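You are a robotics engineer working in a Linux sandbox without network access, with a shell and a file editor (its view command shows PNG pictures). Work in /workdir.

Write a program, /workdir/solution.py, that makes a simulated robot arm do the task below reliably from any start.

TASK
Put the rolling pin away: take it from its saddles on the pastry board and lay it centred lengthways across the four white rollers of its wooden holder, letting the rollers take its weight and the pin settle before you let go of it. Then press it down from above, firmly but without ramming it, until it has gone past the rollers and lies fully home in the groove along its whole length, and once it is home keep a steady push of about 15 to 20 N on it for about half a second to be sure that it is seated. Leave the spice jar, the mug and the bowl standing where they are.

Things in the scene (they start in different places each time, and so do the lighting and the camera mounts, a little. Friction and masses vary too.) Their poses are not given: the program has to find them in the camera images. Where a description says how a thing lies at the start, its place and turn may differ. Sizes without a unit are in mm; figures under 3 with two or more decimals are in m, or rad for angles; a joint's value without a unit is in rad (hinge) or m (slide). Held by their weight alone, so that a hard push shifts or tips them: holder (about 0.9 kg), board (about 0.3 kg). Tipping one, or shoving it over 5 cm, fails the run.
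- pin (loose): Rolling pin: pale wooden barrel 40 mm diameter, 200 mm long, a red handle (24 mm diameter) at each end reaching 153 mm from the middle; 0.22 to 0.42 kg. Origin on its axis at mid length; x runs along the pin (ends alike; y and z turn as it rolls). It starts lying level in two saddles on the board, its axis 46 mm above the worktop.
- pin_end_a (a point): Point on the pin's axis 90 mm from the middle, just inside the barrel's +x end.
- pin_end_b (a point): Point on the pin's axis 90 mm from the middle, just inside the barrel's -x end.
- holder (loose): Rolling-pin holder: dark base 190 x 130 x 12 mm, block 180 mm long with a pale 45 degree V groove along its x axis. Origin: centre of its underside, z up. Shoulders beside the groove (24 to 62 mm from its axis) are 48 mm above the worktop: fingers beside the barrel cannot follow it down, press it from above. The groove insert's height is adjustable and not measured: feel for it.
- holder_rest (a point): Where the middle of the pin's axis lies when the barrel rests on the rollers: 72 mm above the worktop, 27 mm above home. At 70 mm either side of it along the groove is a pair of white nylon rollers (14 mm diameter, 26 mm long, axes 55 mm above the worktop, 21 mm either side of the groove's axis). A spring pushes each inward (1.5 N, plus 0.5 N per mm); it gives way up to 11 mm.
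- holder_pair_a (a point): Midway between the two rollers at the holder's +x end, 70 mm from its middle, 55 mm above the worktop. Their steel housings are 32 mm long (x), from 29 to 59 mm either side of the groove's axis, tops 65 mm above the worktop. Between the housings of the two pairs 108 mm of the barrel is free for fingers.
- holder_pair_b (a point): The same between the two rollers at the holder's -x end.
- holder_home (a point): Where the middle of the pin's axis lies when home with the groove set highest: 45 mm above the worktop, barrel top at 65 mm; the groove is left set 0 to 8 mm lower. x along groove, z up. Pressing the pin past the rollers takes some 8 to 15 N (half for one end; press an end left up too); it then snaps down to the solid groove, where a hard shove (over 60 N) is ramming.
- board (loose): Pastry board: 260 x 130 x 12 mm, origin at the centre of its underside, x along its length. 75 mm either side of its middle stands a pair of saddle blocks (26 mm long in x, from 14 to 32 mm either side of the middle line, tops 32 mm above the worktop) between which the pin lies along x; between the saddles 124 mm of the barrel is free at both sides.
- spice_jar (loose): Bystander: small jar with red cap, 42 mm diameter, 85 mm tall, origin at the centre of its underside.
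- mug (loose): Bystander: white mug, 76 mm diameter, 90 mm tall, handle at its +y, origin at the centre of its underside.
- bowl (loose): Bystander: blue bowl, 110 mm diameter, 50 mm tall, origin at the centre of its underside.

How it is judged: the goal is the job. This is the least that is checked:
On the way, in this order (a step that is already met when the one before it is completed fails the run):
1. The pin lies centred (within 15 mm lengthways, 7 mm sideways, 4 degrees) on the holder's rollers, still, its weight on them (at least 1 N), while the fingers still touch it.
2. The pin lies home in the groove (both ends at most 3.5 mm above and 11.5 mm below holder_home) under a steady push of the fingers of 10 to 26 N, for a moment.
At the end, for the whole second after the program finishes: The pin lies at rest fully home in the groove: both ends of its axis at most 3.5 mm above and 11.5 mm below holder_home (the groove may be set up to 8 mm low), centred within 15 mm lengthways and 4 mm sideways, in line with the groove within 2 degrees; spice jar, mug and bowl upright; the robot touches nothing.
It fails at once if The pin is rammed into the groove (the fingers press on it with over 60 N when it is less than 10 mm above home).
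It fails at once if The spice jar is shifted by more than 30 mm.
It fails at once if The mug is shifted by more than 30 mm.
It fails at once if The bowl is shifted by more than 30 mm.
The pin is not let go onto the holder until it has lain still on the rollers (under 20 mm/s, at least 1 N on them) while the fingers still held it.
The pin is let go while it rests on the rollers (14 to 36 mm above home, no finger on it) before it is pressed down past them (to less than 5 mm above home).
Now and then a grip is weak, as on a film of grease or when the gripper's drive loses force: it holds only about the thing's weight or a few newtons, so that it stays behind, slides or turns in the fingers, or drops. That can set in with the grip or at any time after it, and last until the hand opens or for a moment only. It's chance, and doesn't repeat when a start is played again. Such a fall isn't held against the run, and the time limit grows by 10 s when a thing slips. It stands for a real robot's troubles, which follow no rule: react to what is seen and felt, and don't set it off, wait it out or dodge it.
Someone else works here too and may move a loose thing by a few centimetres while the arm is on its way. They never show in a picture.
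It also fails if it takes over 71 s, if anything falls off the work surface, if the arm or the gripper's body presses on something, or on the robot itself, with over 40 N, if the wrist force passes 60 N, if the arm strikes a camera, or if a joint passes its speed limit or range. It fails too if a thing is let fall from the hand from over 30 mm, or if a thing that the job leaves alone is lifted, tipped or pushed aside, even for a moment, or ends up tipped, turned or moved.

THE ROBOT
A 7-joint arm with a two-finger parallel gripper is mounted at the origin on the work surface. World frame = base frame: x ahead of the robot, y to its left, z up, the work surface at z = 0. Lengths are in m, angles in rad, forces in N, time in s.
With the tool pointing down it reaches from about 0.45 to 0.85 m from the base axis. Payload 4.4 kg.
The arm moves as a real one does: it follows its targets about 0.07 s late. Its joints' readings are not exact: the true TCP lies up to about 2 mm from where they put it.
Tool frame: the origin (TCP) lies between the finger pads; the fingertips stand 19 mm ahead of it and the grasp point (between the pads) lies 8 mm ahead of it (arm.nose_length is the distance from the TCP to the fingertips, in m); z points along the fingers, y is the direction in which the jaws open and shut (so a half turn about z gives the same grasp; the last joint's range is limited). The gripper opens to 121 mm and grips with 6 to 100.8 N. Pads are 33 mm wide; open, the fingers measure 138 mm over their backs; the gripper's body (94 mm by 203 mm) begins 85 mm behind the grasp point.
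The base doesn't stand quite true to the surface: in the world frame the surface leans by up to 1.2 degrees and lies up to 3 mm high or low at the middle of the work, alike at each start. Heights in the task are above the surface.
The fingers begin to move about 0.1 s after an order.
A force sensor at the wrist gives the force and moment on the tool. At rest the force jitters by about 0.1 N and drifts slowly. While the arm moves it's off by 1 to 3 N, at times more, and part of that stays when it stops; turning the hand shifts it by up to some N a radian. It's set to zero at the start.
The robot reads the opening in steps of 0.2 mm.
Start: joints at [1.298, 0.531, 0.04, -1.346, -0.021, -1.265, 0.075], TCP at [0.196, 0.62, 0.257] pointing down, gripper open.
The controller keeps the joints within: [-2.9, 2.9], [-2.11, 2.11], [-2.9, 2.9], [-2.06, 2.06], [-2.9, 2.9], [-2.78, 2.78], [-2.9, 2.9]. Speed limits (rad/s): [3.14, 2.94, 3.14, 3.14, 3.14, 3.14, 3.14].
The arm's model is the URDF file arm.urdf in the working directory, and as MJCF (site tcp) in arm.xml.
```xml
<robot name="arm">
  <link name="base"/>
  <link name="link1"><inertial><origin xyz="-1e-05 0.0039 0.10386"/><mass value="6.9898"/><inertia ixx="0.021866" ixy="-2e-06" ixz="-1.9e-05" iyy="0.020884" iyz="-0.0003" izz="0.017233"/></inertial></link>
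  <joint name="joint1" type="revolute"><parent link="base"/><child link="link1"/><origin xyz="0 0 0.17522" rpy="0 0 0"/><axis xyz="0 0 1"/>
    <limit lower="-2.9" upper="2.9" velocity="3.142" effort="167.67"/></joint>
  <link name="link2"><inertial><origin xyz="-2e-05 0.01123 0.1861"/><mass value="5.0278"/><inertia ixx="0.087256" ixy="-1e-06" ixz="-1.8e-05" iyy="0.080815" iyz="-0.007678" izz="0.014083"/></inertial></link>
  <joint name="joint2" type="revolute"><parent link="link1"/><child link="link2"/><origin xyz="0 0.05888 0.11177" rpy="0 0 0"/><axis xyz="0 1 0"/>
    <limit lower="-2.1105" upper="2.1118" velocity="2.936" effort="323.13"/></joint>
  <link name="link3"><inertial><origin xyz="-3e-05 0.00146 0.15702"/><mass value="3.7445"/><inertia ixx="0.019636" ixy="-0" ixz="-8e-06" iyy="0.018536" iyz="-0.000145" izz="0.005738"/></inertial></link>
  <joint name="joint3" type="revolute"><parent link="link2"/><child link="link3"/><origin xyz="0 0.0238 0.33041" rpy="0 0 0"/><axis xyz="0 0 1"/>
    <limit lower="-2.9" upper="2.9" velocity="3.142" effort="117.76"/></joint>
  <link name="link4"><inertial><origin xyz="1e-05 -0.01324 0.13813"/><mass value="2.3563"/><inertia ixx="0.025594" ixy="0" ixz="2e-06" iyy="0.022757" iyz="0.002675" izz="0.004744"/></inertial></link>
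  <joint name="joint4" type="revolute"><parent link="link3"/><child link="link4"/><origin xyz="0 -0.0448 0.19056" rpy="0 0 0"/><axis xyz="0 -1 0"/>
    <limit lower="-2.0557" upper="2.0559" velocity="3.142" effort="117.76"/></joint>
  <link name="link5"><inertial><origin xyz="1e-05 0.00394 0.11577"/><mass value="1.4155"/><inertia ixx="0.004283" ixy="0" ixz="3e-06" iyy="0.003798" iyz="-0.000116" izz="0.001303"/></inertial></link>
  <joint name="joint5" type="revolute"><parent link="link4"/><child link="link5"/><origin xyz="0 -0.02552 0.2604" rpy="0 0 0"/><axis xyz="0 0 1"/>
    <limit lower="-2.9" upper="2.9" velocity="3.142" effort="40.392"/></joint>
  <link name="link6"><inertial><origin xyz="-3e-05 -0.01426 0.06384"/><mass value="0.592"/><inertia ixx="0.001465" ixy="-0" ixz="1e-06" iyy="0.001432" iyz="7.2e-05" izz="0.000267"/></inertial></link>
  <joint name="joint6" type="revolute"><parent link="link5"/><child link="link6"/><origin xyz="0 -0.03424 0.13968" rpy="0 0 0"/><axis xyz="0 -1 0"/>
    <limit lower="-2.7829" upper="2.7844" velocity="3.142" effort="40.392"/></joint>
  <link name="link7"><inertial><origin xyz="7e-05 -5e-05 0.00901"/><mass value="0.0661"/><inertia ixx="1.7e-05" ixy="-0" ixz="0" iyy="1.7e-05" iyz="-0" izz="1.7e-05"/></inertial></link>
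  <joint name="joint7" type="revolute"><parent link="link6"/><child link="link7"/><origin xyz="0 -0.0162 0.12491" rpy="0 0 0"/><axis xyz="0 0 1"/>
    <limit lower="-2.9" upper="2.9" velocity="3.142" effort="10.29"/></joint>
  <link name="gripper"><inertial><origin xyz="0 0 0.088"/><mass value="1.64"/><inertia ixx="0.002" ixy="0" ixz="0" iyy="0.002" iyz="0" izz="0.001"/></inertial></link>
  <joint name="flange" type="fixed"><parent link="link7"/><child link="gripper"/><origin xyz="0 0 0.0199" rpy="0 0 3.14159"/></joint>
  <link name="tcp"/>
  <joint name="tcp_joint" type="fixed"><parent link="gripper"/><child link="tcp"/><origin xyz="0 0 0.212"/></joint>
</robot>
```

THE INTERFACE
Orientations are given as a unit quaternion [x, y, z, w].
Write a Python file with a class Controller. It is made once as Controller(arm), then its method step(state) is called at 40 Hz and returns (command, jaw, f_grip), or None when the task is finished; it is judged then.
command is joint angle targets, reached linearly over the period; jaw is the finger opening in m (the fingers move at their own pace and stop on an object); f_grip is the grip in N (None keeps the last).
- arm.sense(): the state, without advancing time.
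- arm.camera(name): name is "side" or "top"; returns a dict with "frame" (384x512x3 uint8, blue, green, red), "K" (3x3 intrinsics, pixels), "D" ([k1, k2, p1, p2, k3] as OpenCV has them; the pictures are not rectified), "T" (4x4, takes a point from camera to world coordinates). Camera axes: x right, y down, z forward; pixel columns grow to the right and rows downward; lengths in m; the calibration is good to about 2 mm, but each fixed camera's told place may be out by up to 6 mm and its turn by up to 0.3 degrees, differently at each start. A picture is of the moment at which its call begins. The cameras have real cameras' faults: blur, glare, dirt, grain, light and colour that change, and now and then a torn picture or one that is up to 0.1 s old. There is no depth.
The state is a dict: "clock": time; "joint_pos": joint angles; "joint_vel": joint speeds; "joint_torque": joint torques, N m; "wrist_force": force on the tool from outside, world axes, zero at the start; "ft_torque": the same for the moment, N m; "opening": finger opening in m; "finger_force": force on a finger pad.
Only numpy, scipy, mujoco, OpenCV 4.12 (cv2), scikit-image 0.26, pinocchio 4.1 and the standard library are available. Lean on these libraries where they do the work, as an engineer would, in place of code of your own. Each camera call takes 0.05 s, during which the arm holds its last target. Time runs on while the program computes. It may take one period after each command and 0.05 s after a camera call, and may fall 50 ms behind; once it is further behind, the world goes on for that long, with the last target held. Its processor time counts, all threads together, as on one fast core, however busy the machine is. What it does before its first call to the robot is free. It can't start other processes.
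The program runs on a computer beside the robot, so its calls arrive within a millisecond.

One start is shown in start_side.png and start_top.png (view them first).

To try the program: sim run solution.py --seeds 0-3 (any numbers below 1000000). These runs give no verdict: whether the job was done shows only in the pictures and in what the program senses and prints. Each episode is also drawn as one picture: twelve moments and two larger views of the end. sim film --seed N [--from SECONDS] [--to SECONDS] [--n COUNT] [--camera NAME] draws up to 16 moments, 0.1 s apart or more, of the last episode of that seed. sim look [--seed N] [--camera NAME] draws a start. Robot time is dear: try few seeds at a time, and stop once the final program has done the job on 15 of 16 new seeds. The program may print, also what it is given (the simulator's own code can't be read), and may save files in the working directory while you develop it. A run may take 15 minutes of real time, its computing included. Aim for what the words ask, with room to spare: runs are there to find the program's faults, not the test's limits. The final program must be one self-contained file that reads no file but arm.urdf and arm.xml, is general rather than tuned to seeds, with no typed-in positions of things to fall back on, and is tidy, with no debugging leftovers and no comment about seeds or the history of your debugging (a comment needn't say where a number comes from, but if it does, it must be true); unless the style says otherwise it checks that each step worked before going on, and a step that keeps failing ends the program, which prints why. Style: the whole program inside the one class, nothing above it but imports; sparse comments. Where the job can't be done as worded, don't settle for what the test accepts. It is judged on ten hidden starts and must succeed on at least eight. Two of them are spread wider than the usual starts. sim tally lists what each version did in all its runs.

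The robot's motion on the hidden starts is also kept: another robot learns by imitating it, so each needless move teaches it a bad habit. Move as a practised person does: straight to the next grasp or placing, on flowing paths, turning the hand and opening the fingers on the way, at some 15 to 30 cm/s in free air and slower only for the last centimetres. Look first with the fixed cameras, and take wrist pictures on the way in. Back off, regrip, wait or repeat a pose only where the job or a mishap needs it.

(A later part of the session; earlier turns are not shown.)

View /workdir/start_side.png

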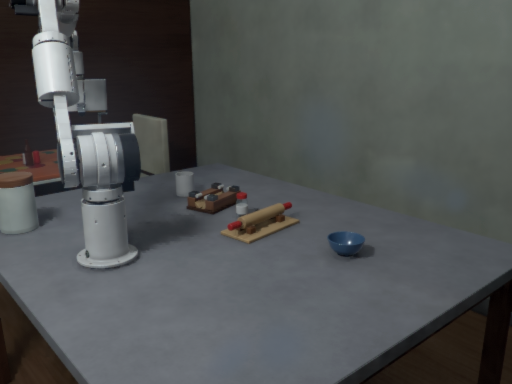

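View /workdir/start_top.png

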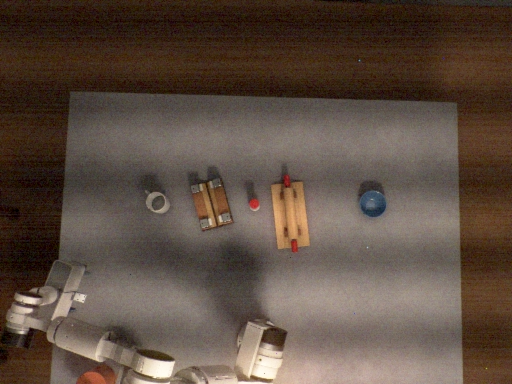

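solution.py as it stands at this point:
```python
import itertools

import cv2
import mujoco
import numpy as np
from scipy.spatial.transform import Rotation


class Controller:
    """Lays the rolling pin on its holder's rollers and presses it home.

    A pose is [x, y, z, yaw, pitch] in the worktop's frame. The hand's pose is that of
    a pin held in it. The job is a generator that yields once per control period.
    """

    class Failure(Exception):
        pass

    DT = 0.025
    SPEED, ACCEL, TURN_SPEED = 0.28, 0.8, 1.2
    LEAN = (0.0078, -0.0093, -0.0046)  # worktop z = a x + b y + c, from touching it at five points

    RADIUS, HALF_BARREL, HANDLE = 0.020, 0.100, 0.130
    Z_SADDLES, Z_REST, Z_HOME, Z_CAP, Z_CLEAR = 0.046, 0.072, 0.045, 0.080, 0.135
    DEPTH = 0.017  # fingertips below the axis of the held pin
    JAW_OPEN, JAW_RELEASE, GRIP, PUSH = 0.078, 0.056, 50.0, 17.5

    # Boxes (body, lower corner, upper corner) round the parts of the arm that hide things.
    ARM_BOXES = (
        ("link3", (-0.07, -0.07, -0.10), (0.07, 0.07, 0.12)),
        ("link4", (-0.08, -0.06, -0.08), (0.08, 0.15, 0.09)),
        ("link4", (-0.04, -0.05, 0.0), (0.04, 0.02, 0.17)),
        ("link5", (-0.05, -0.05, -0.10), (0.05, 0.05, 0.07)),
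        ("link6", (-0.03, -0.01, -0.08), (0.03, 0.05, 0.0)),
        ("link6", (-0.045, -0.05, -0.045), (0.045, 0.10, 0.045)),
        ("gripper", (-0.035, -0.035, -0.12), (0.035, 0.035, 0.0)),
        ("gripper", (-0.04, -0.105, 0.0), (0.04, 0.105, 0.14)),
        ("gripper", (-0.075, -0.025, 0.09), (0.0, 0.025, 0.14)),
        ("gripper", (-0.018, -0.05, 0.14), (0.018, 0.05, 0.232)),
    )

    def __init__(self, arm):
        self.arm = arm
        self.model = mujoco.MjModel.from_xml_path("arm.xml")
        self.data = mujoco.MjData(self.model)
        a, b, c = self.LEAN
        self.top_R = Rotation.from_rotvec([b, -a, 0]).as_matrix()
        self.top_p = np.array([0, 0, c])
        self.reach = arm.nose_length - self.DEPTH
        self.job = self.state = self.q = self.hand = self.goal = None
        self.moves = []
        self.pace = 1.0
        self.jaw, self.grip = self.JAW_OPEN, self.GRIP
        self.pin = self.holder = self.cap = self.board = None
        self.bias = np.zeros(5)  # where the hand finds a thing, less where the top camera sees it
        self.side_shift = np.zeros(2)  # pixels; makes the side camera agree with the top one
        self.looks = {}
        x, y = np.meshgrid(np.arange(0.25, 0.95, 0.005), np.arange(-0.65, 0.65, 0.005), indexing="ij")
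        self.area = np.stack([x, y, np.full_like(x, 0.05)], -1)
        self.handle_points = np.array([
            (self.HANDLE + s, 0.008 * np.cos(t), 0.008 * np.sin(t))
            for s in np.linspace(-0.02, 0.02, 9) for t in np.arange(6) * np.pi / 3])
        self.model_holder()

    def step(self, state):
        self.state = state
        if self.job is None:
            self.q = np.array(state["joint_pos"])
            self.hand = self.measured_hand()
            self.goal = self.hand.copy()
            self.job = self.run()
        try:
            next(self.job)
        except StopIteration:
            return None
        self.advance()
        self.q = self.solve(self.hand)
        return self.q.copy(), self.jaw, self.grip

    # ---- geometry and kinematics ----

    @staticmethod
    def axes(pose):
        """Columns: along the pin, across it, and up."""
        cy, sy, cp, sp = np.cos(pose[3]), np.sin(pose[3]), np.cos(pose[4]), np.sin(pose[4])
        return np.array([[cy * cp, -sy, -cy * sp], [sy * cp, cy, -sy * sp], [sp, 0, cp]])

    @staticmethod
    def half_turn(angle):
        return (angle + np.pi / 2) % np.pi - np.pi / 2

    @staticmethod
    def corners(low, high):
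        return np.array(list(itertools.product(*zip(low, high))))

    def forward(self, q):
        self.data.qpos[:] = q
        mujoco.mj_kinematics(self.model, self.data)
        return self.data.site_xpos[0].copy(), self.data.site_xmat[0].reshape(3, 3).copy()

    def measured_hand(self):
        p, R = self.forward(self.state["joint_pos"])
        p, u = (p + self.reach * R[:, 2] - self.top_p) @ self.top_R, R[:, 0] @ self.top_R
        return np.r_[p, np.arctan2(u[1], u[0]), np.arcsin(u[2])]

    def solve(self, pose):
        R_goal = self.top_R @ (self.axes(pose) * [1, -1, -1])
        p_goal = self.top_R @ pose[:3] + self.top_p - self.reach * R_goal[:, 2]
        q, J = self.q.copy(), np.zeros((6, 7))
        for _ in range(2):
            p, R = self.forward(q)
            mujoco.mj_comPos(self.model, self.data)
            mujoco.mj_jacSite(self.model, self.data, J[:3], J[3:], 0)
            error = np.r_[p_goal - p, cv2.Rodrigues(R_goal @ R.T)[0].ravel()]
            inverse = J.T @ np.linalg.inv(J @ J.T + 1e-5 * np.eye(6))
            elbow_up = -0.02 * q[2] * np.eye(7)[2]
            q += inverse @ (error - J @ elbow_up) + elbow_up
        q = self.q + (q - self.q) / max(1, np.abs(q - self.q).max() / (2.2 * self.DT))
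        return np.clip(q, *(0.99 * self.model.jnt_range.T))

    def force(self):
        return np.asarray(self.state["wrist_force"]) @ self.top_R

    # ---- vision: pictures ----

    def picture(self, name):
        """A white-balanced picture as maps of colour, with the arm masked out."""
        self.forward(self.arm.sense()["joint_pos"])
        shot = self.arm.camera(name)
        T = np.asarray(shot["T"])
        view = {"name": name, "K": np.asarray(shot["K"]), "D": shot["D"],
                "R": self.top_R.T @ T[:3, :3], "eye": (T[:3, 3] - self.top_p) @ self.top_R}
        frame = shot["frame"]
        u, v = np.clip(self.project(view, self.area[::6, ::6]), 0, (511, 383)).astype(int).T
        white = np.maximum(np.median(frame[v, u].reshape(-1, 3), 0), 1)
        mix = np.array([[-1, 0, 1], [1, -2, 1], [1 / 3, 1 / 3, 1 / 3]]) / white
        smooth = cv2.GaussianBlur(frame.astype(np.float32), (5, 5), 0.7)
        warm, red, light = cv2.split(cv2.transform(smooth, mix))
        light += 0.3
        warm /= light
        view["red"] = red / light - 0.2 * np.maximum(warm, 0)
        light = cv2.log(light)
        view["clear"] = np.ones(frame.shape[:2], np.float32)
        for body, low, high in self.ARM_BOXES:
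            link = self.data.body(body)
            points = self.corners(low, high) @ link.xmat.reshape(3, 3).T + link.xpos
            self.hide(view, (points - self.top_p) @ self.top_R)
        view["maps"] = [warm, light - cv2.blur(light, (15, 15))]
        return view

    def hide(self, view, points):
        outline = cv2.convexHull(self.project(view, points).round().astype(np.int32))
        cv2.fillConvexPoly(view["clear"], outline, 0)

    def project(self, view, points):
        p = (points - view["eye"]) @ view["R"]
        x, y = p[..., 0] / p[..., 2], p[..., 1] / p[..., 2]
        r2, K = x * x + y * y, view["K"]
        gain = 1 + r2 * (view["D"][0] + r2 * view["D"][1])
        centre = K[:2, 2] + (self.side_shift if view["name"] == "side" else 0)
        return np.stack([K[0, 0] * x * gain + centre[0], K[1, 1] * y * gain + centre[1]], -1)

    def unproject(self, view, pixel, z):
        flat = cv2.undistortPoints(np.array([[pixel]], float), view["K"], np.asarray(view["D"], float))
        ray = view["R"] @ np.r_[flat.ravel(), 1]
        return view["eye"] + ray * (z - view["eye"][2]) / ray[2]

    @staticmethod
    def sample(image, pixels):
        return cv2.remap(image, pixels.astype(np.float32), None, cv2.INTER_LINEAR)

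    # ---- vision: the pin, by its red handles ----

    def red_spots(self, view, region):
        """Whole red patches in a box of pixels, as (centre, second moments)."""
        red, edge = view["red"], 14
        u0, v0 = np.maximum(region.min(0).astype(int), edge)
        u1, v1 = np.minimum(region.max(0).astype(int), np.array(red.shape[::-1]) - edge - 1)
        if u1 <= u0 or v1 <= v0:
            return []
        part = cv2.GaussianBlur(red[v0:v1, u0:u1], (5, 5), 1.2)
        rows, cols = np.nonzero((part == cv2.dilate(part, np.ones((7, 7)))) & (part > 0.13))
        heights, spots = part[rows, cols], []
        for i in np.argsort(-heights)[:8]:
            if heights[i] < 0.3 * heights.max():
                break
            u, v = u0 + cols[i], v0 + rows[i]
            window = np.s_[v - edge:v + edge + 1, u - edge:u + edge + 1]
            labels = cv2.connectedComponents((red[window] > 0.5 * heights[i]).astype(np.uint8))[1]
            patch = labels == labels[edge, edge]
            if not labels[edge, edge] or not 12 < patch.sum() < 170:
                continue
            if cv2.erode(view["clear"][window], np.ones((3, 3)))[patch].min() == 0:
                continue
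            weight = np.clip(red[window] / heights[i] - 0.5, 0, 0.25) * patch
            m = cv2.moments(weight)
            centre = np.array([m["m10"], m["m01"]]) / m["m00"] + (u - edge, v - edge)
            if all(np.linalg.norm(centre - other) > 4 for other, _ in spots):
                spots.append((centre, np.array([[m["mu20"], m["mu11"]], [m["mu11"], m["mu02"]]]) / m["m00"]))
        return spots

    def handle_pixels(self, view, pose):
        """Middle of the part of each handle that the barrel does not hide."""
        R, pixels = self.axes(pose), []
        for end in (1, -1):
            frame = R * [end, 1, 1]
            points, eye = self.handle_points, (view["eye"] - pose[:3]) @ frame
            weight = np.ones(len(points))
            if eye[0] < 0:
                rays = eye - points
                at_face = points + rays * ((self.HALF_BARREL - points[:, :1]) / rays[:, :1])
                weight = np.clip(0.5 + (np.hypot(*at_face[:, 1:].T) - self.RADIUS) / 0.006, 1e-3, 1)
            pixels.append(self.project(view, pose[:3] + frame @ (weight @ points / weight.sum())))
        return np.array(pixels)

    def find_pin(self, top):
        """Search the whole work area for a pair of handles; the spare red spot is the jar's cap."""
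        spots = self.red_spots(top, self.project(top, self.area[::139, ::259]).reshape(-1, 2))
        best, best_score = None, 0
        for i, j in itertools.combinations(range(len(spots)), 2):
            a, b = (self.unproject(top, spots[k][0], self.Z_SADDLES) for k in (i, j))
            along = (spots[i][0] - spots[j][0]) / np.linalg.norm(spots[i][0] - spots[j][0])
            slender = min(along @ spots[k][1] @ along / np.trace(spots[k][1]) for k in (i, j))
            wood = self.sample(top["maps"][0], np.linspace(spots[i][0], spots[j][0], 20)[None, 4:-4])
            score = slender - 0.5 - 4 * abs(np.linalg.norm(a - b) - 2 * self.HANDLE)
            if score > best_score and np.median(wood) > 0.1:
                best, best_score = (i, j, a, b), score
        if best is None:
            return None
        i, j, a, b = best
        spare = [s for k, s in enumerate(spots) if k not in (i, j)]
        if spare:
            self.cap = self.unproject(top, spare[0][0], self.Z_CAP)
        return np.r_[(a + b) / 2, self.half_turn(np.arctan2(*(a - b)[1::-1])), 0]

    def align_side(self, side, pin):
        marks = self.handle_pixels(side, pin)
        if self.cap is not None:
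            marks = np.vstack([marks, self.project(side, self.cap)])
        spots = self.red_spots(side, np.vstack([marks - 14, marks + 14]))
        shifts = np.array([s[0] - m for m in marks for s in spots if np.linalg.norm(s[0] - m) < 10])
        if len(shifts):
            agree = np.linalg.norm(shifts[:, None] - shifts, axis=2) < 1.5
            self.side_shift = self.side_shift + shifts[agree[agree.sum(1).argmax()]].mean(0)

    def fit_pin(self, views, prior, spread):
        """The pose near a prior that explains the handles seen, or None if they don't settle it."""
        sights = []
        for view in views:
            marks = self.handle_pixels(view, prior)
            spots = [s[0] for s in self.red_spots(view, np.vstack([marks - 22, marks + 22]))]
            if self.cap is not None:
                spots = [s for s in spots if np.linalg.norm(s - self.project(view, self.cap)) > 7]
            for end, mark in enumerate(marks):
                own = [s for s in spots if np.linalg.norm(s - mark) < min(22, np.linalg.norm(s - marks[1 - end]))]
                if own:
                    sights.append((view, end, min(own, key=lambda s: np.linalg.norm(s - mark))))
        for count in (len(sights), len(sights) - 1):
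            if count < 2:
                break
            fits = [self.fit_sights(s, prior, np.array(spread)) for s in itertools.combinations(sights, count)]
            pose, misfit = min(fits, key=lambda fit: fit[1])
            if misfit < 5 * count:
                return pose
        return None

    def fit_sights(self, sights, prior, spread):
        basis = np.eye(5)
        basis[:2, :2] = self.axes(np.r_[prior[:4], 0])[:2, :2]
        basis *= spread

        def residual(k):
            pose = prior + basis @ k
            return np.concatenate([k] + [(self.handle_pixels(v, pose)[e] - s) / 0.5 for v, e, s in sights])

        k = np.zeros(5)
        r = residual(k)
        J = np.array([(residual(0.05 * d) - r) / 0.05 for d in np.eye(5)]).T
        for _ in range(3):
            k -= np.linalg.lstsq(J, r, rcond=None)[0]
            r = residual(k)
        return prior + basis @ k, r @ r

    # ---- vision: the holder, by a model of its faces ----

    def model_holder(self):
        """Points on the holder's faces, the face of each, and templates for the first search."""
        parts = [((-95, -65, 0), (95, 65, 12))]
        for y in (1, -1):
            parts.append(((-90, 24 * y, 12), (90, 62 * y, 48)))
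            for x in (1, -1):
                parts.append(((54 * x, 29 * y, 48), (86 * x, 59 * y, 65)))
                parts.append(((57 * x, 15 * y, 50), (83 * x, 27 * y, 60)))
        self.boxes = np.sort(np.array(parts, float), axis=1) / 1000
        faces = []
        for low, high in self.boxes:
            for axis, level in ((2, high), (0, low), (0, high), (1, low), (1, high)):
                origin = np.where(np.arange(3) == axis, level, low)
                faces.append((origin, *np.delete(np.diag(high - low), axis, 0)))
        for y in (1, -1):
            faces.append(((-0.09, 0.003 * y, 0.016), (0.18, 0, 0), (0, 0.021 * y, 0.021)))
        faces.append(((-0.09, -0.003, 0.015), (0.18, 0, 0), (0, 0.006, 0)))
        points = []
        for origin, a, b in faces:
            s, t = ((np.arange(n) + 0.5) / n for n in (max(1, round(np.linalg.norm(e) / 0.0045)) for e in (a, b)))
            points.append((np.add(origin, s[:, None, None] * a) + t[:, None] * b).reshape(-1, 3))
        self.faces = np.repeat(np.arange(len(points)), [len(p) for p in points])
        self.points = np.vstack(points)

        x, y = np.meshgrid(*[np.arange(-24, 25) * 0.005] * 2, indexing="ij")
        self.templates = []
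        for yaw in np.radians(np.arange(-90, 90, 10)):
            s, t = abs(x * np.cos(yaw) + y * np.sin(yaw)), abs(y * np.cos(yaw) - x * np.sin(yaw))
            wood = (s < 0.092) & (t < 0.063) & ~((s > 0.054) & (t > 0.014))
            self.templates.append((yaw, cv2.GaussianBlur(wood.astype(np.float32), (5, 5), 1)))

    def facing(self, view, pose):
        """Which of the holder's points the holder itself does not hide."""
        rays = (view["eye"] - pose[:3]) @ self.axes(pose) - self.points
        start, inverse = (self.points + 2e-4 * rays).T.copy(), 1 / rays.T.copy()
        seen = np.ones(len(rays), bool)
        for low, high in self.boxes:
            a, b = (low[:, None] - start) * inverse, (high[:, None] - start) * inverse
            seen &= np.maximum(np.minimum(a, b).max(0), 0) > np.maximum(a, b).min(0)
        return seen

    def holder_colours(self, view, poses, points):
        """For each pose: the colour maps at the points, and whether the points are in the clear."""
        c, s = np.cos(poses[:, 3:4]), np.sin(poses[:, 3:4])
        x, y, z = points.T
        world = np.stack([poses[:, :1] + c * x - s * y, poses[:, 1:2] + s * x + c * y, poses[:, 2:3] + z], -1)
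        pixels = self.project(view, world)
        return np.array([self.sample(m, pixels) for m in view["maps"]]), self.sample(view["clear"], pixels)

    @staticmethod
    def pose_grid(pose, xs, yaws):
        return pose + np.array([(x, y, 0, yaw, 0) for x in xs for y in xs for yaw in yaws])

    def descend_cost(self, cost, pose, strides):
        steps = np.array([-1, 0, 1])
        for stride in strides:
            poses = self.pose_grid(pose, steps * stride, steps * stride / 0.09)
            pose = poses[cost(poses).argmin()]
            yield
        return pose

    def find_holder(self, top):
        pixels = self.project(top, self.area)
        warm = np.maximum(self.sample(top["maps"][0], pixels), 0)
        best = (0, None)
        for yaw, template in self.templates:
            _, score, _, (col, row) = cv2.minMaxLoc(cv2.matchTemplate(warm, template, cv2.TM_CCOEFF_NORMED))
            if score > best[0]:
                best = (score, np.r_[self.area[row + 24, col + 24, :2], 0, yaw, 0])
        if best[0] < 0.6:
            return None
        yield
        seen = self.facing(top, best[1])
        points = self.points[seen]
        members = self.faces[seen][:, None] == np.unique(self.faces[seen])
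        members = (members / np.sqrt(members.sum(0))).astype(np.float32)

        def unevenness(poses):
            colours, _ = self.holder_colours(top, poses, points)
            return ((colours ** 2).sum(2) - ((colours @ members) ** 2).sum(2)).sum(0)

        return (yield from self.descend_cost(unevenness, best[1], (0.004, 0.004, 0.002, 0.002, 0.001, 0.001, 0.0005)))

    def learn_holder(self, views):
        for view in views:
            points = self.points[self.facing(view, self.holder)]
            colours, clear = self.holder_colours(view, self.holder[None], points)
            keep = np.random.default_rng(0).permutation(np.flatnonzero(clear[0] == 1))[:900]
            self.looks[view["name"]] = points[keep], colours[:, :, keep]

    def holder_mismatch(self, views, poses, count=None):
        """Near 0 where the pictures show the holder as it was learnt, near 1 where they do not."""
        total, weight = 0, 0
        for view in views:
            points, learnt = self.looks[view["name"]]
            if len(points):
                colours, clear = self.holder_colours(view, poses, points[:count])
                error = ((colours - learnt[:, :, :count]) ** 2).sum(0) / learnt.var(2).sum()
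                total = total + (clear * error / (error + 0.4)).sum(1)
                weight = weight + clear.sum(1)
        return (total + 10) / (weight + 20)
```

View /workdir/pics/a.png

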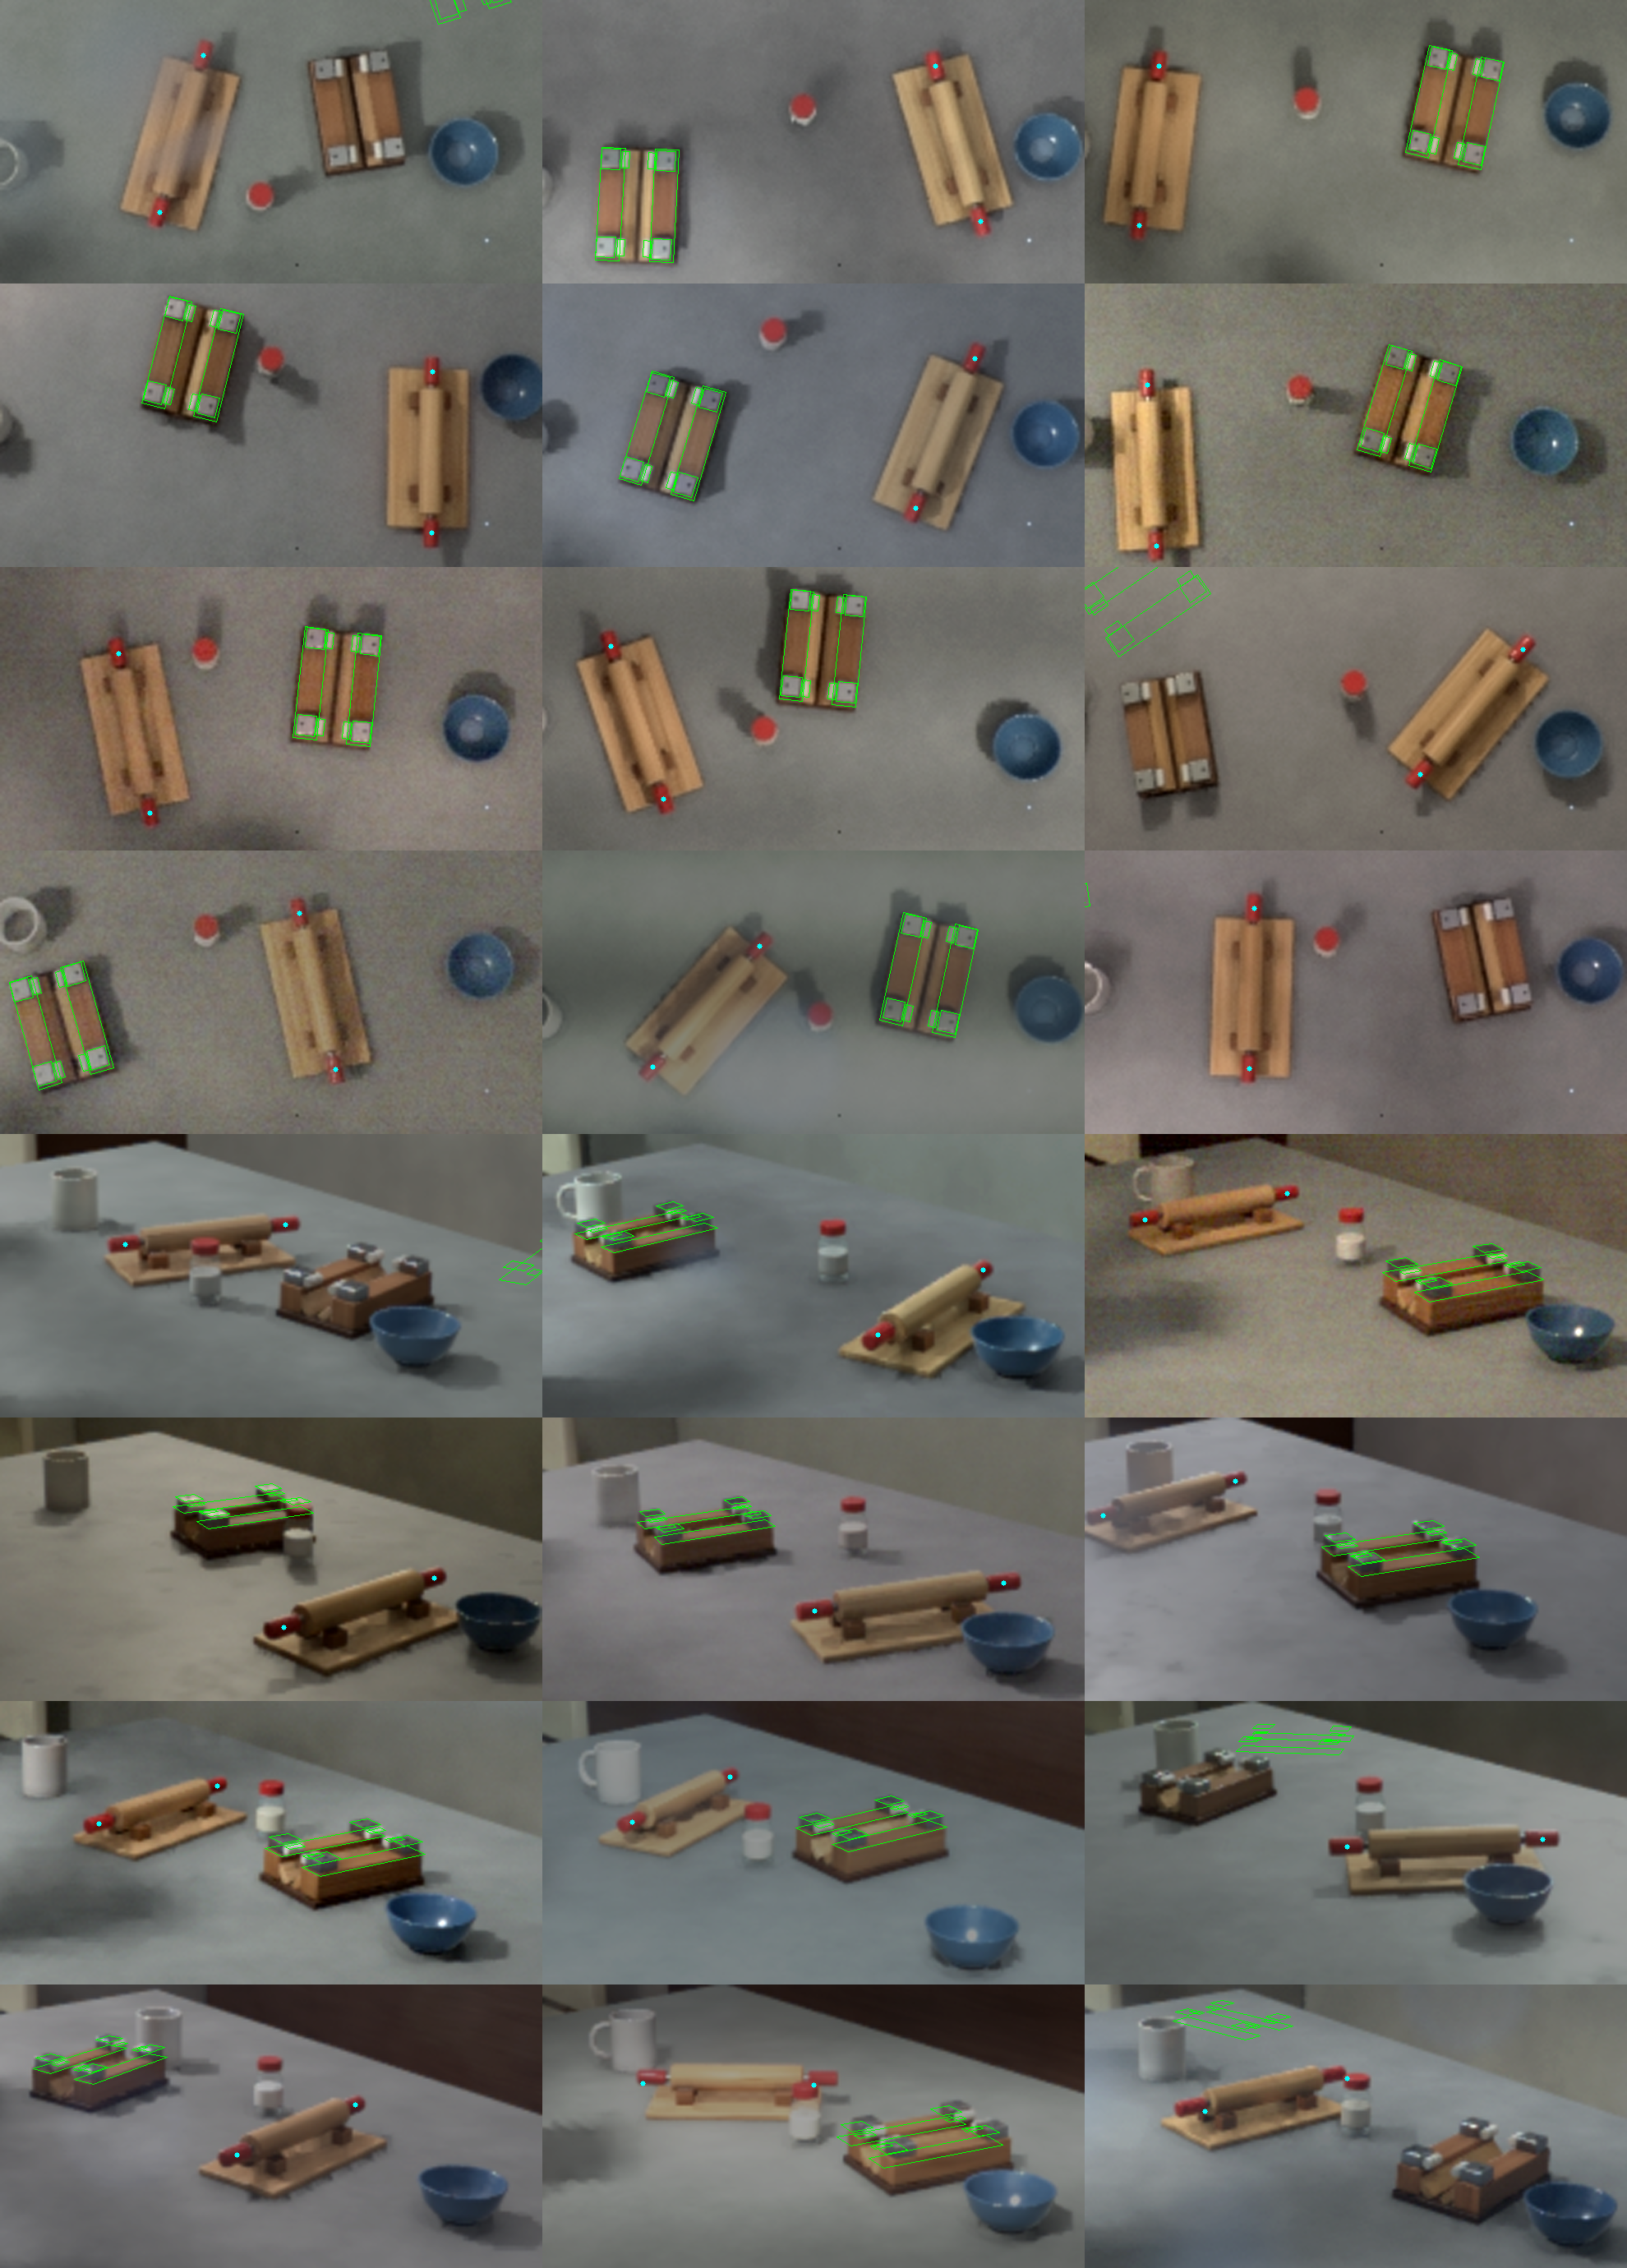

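```bash
cd /workdir; python - <<'E'
s=open('solution.py').read()
s=s.replace("0.020, 0.100, 0.130","0.020, 0.100, 0.131").replace("0.078, 0.056, 50.0","0.086, 0.056, 50.0")
s=s.replace("""        best = (0, None)
        for yaw, template in self.templates:
            _, score, _, (col, row) = cv2.minMaxLoc(cv2.matchTemplate(warm, template, cv2.TM_CCOEFF_NORMED))
            if score > best[0]:
                best = (score, np.r_[self.area[row + 24, col + 24, :2], 0, yaw, 0])
        if best[0] < 0.6:
            return None
        yield
""","""        variance = cv2.blur(warm * warm, (49, 49)) - cv2.blur(warm, (49, 49)) ** 2
        contrast = 49 * np.sqrt(variance[24:-24, 24:-24] + 1e-3)
        best = (0, None)
        for i, (yaw, template) in enumerate(self.templates):
            _, score, _, (col, row) = cv2.minMaxLoc(cv2.matchTemplate(warm, template, cv2.TM_CCORR) / contrast)
            if score > best[0]:
                best = (score, np.r_[self.area[row + 24, col + 24, :2], 0, yaw, 0])
            if i % 9 == 8:
                yield
        if best[0] < 0.6:
            return None
""")
s=s.replace("""            self.templates.append((yaw, cv2.GaussianBlur(wood.astype(np.float32), (5, 5), 1)))
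""","""            wood = cv2.GaussianBlur(wood.astype(np.float32), (5, 5), 1)
            self.templates.append((yaw, (wood - wood.mean()) / (49 * wood.std())))
""")
s=s.replace("""            marks = np.vstack([marks, self.project(side, self.cap)])
""","""            cap = self.project(side, self.cap)
            marks = marks[np.linalg.norm(marks - cap, axis=1) > 14]
            if len(marks) == 2:
                marks = np.vstack([marks, cap])
        if not len(marks):
            return
""")
s=s.replace("""np.linalg.norm(s - self.project(view, self.cap)) > 7]""","""np.linalg.norm(s - self.project(view, self.cap)) > 9]""")
s=s.replace("""        self.job = self.state = self.q = self.hand = self.goal = None
        self.moves = []
        self.pace = 1.0
""","""        self.job = self.state = self.q = self.hand = None
        self.moves, self.pace, self.velocity = [], 1.0, np.zeros(3)
""").replace("            self.goal = self.hand.copy()\n","")
s=s.replace("    # ---- geometry and kinematics ----\n",'''    # ---- the job ----

    def run(self):
        try:
            yield from self.survey()
            for _ in range(5):
                if (yield from self.pick()) and (yield from self.lay()):
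                    yield from self.press_home()
                    return
                yield from self.recover()
            raise self.Failure("the pin could not be laid on the rollers in five tries")
        except self.Failure as why:
            print("Giving up:", why)
            yield from self.halt()

    def survey(self):
        for _ in range(6):
            top, side = self.picture("top"), self.picture("side")
            self.pin = self.find_pin(top)
            if self.pin is not None:
                self.align_side(side, self.pin)
                self.holder = yield from self.find_holder(top)
                if self.holder is not None:
                    self.learn_holder([top, side])
                    print("survey", self.pin, self.holder, self.cap, self.side_shift)
                    return
            yield from self.wait(0.2)
        raise self.Failure("the pin or the holder is not to be seen")

    def pick(self):
        self.jaw = self.JAW_OPEN
        yield from self.travel(self.pin + self.bias + [0, 0, 0.057, 0, 0])
        views = [self.picture("top"), self.picture("side")]
        seen = self.fit_pin(views, self.pin, (0.03, 0.03, 0.001, 0.2, 0.005))
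        print("pin check", self.state["clock"], None if seen is None else (seen - self.pin) * 1e3)
        if seen is None:
            return False
        if np.linalg.norm((seen - self.pin)[:2]) > 0.008 or abs(seen[3] - self.pin[3]) > 0.04:
            self.pin = seen
            self.move_to(self.pin + self.bias + [0, 0, 0.057, 0, 0])
            yield from self.finish(0.25)
        self.move_to(self.pin + self.bias, speed=0.12)
        yield from self.finish(0.15)
        self.jaw = 0.072
        yield from self.finish()
        yield from self.close_on_pin()
        print("grasp", self.state["clock"], (self.hand - self.pin) * 1e3, self.state["opening"], self.state["finger_force"])
        return self.holding()

    def close_on_pin(self):
        """Close slowly, giving way to the finger that touches first so that the pin stays put."""
        across, start = self.axes(self.hand)[:, 1], self.hand[:3].copy()
        zero = yield from self.mean_force(3)
        while self.jaw > 0.030 and self.state["opening"] > 0.042:
            self.jaw -= 0.05 * self.DT
            yield from self.glide(across * self.give((self.force() - zero) @ across, 0.02, 0.035))
        self.jaw = 0.0
        for _ in range(20):
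            if self.state["finger_force"] > 0.8 * self.GRIP and not self.velocity.any():
                break
            yield from self.glide(np.zeros(3))
        self.bias[:2] += (self.hand[:3] - start)[:2]

    def holding(self):
        return 0.034 < self.state["opening"] < 0.046

    def lay(self):
        hover = np.array([0, 0, self.Z_REST + 0.035, 0, 0])
        if not (yield from self.travel(self.holder + self.bias + hover, self.holding)):
            return False
        views = [self.picture("top"), self.picture("side")]
        hand = self.measured_hand()
        seen = self.fit_pin(views, hand - self.bias, (0.008, 0.003, 0.008, 0.005, 0.2))
        print("in hand", self.state["clock"], None if seen is None else (seen - hand + self.bias) * 1e3)
        yield
        yield from self.track_holder(views)
        rest = self.holder + self.bias + [0, 0, self.Z_REST, 0, 0]
        if seen is not None:
            rest[:2] -= (seen - hand + self.bias)[:2]
        self.move_to(rest + [0, 0, 0.035, 0, 0])
        yield from self.finish(0.25)
        if not (yield from self.lower_on_rollers(rest[2])):
            return False
        self.jaw = self.JAW_RELEASE
        while self.state["opening"] < 0.047:
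            yield
        return True

    def lower_on_rollers(self, z_rest):
        """Lower until the rollers bear the pin, letting them steer it in between them."""
        across = self.axes(self.hand)[:, 1]
        while self.hand[2] > z_rest + 0.013:
            yield from self.sink(z_rest + 0.016, 0.016)
        samples = []
        for _ in range(5):
            yield from self.glide([0, 0, -0.016])
            samples.append(self.force())
        zero, load, settled = np.median(samples, 0), np.zeros(3), 0
        for _ in range(160):
            if not self.holding():
                return False
            load += 0.6 * (self.force() - zero - load)
            sideways = self.give(load @ across, 0.008, 0.015)
            down = np.clip(0.005 * (3.8 - load[2]), -0.002, 0.016) if self.hand[2] > z_rest - 0.006 else 0
            settled = settled + 1 if load[2] > 2.5 and abs(sideways) < 0.004 else 0
            if settled >= 14:
                break
            yield from self.glide(across * sideways - [0, 0, down])
        yield from self.halt()
        print("laid", self.state["clock"], self.measured_hand() * 1e3, load, settled)
        return settled >= 14

    def press_home(self):
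        above = self.hand.copy()
        above[2] = self.Z_REST + self.RADIUS - self.DEPTH + 2 * self.DEPTH + 0.007
        self.move_to(above)
        yield from self.finish(0.15)
        self.jaw = 0.0
        yield from self.finish()
        while self.state["opening"] > 0.012:
            yield
        height = yield from self.push()
        print("pressed", self.state["clock"], height * 1e3)
        self.move_to(above + [0, 0, 0.02, 0, 0])
        yield from self.finish()
        seen = self.fit_pin([self.picture("side")], self.holder + [0, 0, self.Z_HOME, 0, 0], (0.008, 0.002, 0.01, 0.005, 0.2))
        print("end", None if seen is None else (seen - self.holder) * 1e3)

    def push(self):
        """Press down until the pin bears a steady push; returns the height of its axis."""
        tips = self.RADIUS + self.DEPTH
        zero = yield from self.mean_force(3)
        steady = 0
        for _ in range(320):
            load = (self.force() - zero)[2]
            height = self.measured_hand()[2] - tips
            if height > self.Z_HOME + 0.007 and load < self.PUSH - 2:
                yield from self.sink(self.Z_HOME + tips + 0.005, 0.008, 0.03)
            elif load < 3:
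                yield from self.glide([0, 0, -0.008])
            else:
                yield from self.glide([0, 0, 0.00022 * (load - self.PUSH)])
            steady = steady + 1 if abs(load - self.PUSH) < 2 else 0
            if steady >= 24:
                self.velocity[:] = 0
                return height
        raise self.Failure("no steady push")

    def recover(self):
        raise self.Failure("lost")
        yield

    # ---- motion ----

    def advance(self):
        """Moves overlap and add up, so that corners are rounded."""
        self.hand[:3] += self.velocity * self.DT
        for move in self.moves:
            move["time"] += self.pace * self.DT
            done = self.progress(move["time"], move["ramp"], move["length"])
            self.hand += (done - move["done"]) * move["change"]
            self.hand[:2] += 4 * (done * (1 - done) - move["done"] * (1 - move["done"])) * move["bow"]
            move["done"] = done
        self.moves = [move for move in self.moves if move["time"] < move["length"]]

    @staticmethod
    def progress(time, ramp, length):
        def ramped(t):
            t = max(t, 0)
            return t - ramp / 2 if t > ramp else (t - ramp / np.pi * np.sin(np.pi * t / ramp)) / 2
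        return (ramped(time) - ramped(time - length + ramp)) / (length - ramp)

    def goal(self):
        return self.hand + sum((1 - move["done"]) * move["change"] for move in self.moves)

    def move_by(self, change, speed=SPEED, delay=0.0, bow=(0, 0)):
        """Start a move after a delay; returns when it will end."""
        distance = max(np.linalg.norm(change[:3]), np.abs(change[3:]).max() * self.SPEED / self.TURN_SPEED)
        ramp = max(0.15, np.pi / 2 * min(speed, np.sqrt(2 / np.pi * distance * self.ACCEL)) / self.ACCEL)
        length = ramp + max(ramp, distance / speed)
        self.moves.append({"change": np.array(change, float), "bow": np.array(bow), "time": -delay,
                           "ramp": ramp, "length": length, "done": 0.0})
        return delay + length

    def change_to(self, pose):
        """The change that brings the hand to a pose, by the shorter turn that the wrist allows."""
        start = self.goal()
        yaw = start[3] + self.half_turn(pose[3] - start[3])
        twist = yaw - np.arctan2(pose[1], pose[0])
        if abs(twist) > 2.4:
            yaw -= np.sign(twist) * np.pi
        return np.r_[pose[:3], yaw, pose[4] * np.cos(yaw - pose[3])] - start

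    def move_to(self, pose, speed=SPEED):
        self.move_by(self.change_to(pose), speed)

    def travel(self, pose, safe=None):
        """Go to a pose over the top of everything on the worktop."""
        start, change = self.goal(), self.change_to(pose)
        rise = max(self.Z_CLEAR - start[2], 0)
        drop = max(self.Z_CLEAR - pose[2], 0)
        change[2] += drop - rise
        delay = max(self.move_by([0, 0, rise, 0, 0]) - 0.55, 0) if rise else 0
        middle = start[:2] + change[:2] / 2
        radius = np.linalg.norm(middle)
        end = self.move_by(change, delay=delay, bow=middle / radius * max(0.5 - radius, 0))
        self.move_by([0, 0, -drop, 0, 0], delay=end - 0.36)
        return (yield from self.finish(0.08, safe))

    def finish(self, early=0.0, safe=None):
        """Wait for the moves to end, or nearly; stops them if the check fails."""
        while any(move["length"] - move["time"] > early for move in self.moves):
            if safe and not safe():
                yield from self.halt()
                return False
            yield
        return True

    def halt(self):
        while (self.moves and self.pace > 0) or self.velocity.any():
            self.pace = max(self.pace - 0.1, 0)
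            yield from self.glide(np.zeros(3))
        self.moves, self.pace = [], 1.0

    def glide(self, velocity):
        limit = 0.6 * self.DT
        self.velocity = np.clip(velocity, self.velocity - limit, self.velocity + limit)
        yield

    def sink(self, z, slow, fast=0.08):
        """One period of a descent that is down to the slow speed at the given height."""
        yield from self.glide([0, 0, -min(fast, np.sqrt(slow ** 2 + 0.4 * max(self.hand[2] - z, 0)))])

    @staticmethod
    def give(force, gain, limit):
        return np.sign(force) * np.clip(gain * (abs(force) - 0.8), 0, limit)

    def mean_force(self, periods):
        samples = [self.force()]
        for _ in range(periods - 1):
            yield
            samples.append(self.force())
        return np.mean(samples, 0)

    def wait(self, seconds):
        for _ in range(round(seconds / self.DT)):
            yield

    # ---- geometry and kinematics ----
''')
s+='''
    def track_holder(self, views):
        """Follow the holder if it has been moved; False if the pictures don't show where it is."""
        before = self.holder_mismatch(views, self.holder[None])[0]
        print("holder mismatch", before, [self.holder_mismatch([v], self.holder[None])[0] for v in views])
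        return True
        yield
'''
open('solution.py','w').write(s)
E
OMP_NUM_THREADS=1 python dev/off.py | cut -c1-140 | awk 'NR%5==2||NR%5==3||/FAIL/'
cat > dev/mk.py <<'E'
# builds dev/logged.py: the solution plus a recorder (and optional extra code)
import sys
s=open('/workdir/solution.py').read().replace('class Controller:','class Base:')
s+='''

import pickle, time, sys
np.set_printoptions(precision=3,suppress=True,linewidth=200)
class Rec:
    def __init__(s,arm): s.arm=arm; s.nose_length=arm.nose_length; s.pics=[]
    def sense(s): s.last=s.arm.sense(); return s.last
    def camera(s,n):
        c=s.arm.camera(n); s.pics.append((n,s.last,c)); return c
class Controller(Base):
    def __init__(s,arm):
        super().__init__(Rec(arm)); s.log=[]; s.name='/workdir/data/r_%d.pkl'%time.time_ns(); print(s.name); s.saved=0
    def hook(s,r): return r
    def step(s,st):
        r=super().step(st); g=s.job; tag=[]
        while g is not None and getattr(g,'gi_frame',None) is not None: tag.append(g.__name__); g=g.gi_yieldfrom
        if r is not None: r=s.hook(r)
        s.log.append(('/'.join(tag[1:]),st,s.hand.copy(),s.measured_hand(),s.jaw))
        if r is None or len(s.log)%10==0:
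            with open(s.name,'ab') as f: pickle.dump((s.log[s.saved:],s.arm.pics),f)
            s.saved=len(s.log); s.arm.pics=[]
        return r
'''
if len(sys.argv)>1: s+=open(sys.argv[1]).read()
open('/workdir/dev/logged.py','w').write(s)
E
cat > dev/lg.py <<'E'
import pickle,sys,glob,numpy as np
np.set_printoptions(precision=1,suppress=True,linewidth=200)
def load(key):
    f=sorted(glob.glob('/workdir/data/r_*%s*'%key))[-1]; log=[];pics=[]
    with open(f,'rb') as h:
        try:
            while True: a,b=pickle.load(h); log+=a; pics+=b
        except EOFError: pass
    return log,pics
if __name__=='__main__':
    log,pics=load(sys.argv[1]); a,b,n=float(sys.argv[2]),float(sys.argv[3]),int(sys.argv[4]); U=np.array([1e3,1e3,1e3,57.3,57.3])
    for l in [l for l in log if a<=l[1]['clock']<=b][::n]:
        s=l[1]; print('%.2f'%s['clock'],l[0][-26:],l[3]*U,'F',s['wrist_force'],'T',s['ft_torque'][:2]*100,'j %.1f %.1f ff %.1f'%(l[4]*1e3,s['opening']*1e3,s['finger_force']))
E
python dev/mk.py; sim run dev/logged.py --seeds 0-1
```

```text
[559.8  81.5  46.  -15.5   0. ] [ 595.  -200.     0.     8.1    0. ] [-0.7  1.3] [ 2.   2.1 -0.  -0.5 -0. ] [160.3 131.  131. ] [10.5  2.  3
[559.9  81.5  46.  -15.5   0. ] [ 595.  -200.     0.     8.1    0. ] [-0.7  1.3] [ 2.   2.2 -0.  -0.5 -0. ] [160.3 131.  131. ] [ 7.1  1.3 3
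[ 533.1 -275.    46.    14.     0. ] [444.5 240.5   0.   -3.5   0. ] [5.7 1.9] [-0.3 -0.2  0.   0.2  0.1] [255.4 131.5 131.5] [ 6.8  1.4 33.
[ 533.1 -275.    46.    14.1    0. ] [444.5 240.5   0.   -3.5   0. ] [5.8 1.9] [-0.2 -0.2  0.   0.2  0.1] [131.5 255.3 131.5] [ 5.2  1.3 37.
[536.6 290.2  46.   -5.2   0. ] [ 603.5 -203.     0.   -12.2    0. ] [-0.1  0.2] [ 4.   5.2  0.   0.3 -0. ] [264.9 130.5 130.5] [ 5.6  1.4 3
[536.6 290.2  46.   -5.2   0. ] [ 603.5 -203.     0.   -12.2    0. ] [0. 0.] [ 4.4  4.9 -0.  -0.2 -0. ] [264.9 130.6 130.6] [ 7.9  1.5 30.2 
[ 489.5 -298.2   46.    -0.1    0. ] [631.5  90.5   0.  -12.5   0. ] [-1.   0.5] [-0.1 -0.   0.   0.1  0. ] [298.1 131.2 131.2] [ 5.8  2.1 3
[ 489.3 -298.1   46.    -0.1    0. ] [631.5  90.5   0.  -12.5   0. ] [-1.1  0.5] [-0.1 -0.1  0.  -0.   0. ] [298.1 131.1 131.1] [ 5.6  1.3 3
[ 519.  -268.5   46.   -23.2    0. ] [520.5 167.5   0.  -17.1   0. ] [-0.  -1.4] [ 2.8  1.4  0.  -0.  -0. ] [320.5 130.8 130.8] [ 5.7  1.6 3
[ 518.9 -268.5   46.   -23.2    0. ] [520.5 167.5   0.  -17.1   0. ] [-0.  -1.4] [ 2.7  1.4  0.  -0.1  0. ] [320.5 130.7 130.7] [ 5.2  1.3 3
[482.8 265.   46.    5.    0. ] [ 581.  -147.5    0.   -16.2    0. ] [-2.  -1.4] [ 3.5  3.8  0.  -0.2 -0. ] [267.6 132.6 132.6] [ 6.3  1.6 2
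[483.3 265.6  46.    5.1   0. ] [ 581.  -147.5    0.   -16.5    0. ] [-2.  -1.2] [ 4.7  5.7  0.  -0.6  0. ] [267.9 132.2 132.2] [ 5.3  1.3 2
[509.6 152.6  46.   12.7   0. ] [ 587.  -172.5    0.    -5.9    0. ] [-0.2 -1.7] [ 3.3  2.6  0.  -0.3  0. ] [174.8 130.5 130.5 569.5 468.5 5
[508.8 151.6  46.   12.6   0. ] [ 587.  -172.5    0.    -5.9    0. ] [-0.2 -1.8] [3.6 3.  0.  0.  0. ] [175.2 131.4 131.4 596.9 556.5 490.4 
[515.4 212.5  46.   20.8   0. ] [643.  -81.    0.   -4.5   0. ] [0.6 1.7] [ 2.7  3.6  0.1 -0.5  0.1] [131.2 202.9 131.2] [ 7.2  1.7 40.2  1.
[515.3 212.5  46.   20.8   0. ] [643.  -81.    0.   -4.5   0. ] [0.7 1.7] [ 2.7  3.6  0.1 -0.5  0.1] [203. 131. 131.] [ 7.6  1.8 37.6  1.1  
[ 545.2 -223.3   46.   -38.2    0. ] [498.  261.    0.   11.9   0. ] [-3.2 -0.3] [ 2.   2.7 -0.1  0.1 -0. ] [192.8 131.6 131.6] [ 6.9  1.5 3
[ 545.2 -223.3   46.   -38.2    0. ] [498.  261.    0.   11.9   0. ] [-3.2 -0.3] [ 2.1  2.7 -0.1  0.1 -0. ] [192.7 131.7 131.7] [ 6.6  1.7 4
[ 553.5 -130.6   46.    11.     0. ] [508.5 284.    0.   14.9   0. ] [-4.1  0.7] [ 1.6  1.3  0.  -0.4  0. ] [207.5 132.2 132.2] [ 5.3  1.4 3
[ 553. -130.   46.   11.    0.] [508.5 284.5   0.   14.9   0. ] [-4.   0.8] [ 2.2  1.   0.  -0.3  0. ] [132.2 207.6 132.2 348.4 441. ] [ 5.6
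[515.9 132.2  46.  -41.2   0. ] [ 565.  -227.5    0.   -13.2    0. ] [ 1.4 -2.2] None [183.7 130.8 130.8] [ 5.8  1.6 38.1  0.7  0.5]
[515.8 132.2  46.  -41.3   0. ] [ 565.  -227.5    0.   -13.5    0. ] [ 1.4 -2.2] None [183.6 130.7 130.7] [ 6.1  1.4 29.3  0.7  0.5]
[524.8 105.   46.   -0.1   0. ] [ 583.  -269.5    0.    12.2    0. ] [-0.9 -1.7] None [146.  130.8 130.8] [ 5.4  1.3 34.8  0.7  0.6]
[524.8 105.   46.    0.    0. ] [ 583.  -269.5    0.    12.2    0. ] [-0.9 -1.7] None [145.9 130.7 130.7] [ 5.4  1.4 33.3  0.7  0.6]
seed 0: ran (15.97 s)
  peaks (forces smoothed over 0.04 s; joint_speed as a share of its limit): {'wrist_N': 17.82, 'joint_speed': 0.27}
  printed:
    /workdir/data/r_1799221775638009887.pkl
    survey [ 0.56   0.082  0.046 -0.271  0.   ] [ 0.595 -0.2    0.     0.141  0.   ] [ 0.458 -0.044  0.08 ] [-0.695  1.318]
    pin check 3.3 [  1.471   1.602   0.05  -15.937  -0.537]
    grasp 4.975 [-0.302 -1.086 -0.    -0.     0.   ] 0.039446 50.00959932804108
    in hand 6.875 [-0.546 -0.67  -3.052 -1.55  -0.096]
    holder mismatch 0.24023898 [np.float32(0.33556294), np.float32(0.23741487)]
    laid 8.875 [ 595.45  -201.307   71.797  141.319    0.725] [ 0.383 -0.575  3.662] 14
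    pressed 13.925 41.12821754122499
    end [ 1.377 -0.171 43.046 -1.411 21.335]
seed 1: ran (5.87 s)
  peaks (forces smoothed over 0.04 s; joint_speed as a share of its limit): {'wrist_N': 1.96, 'joint_speed': 0.19}
  printed:
    /workdir/data/r_1799221775626117859.pkl
    survey [ 0.533 -0.275  0.046  0.245  0.   ] [ 0.445  0.241  0.    -0.061  0.   ] [ 0.593 -0.028  0.08 ] [5.722 1.923]
    pin check 4.375 None
    Giving up: lost
seed 0 drawn, picture: /workdir/pics/film_15_0.png
seed 1 drawn, picture: /workdir/pics/film_15_1.png
2 run
```

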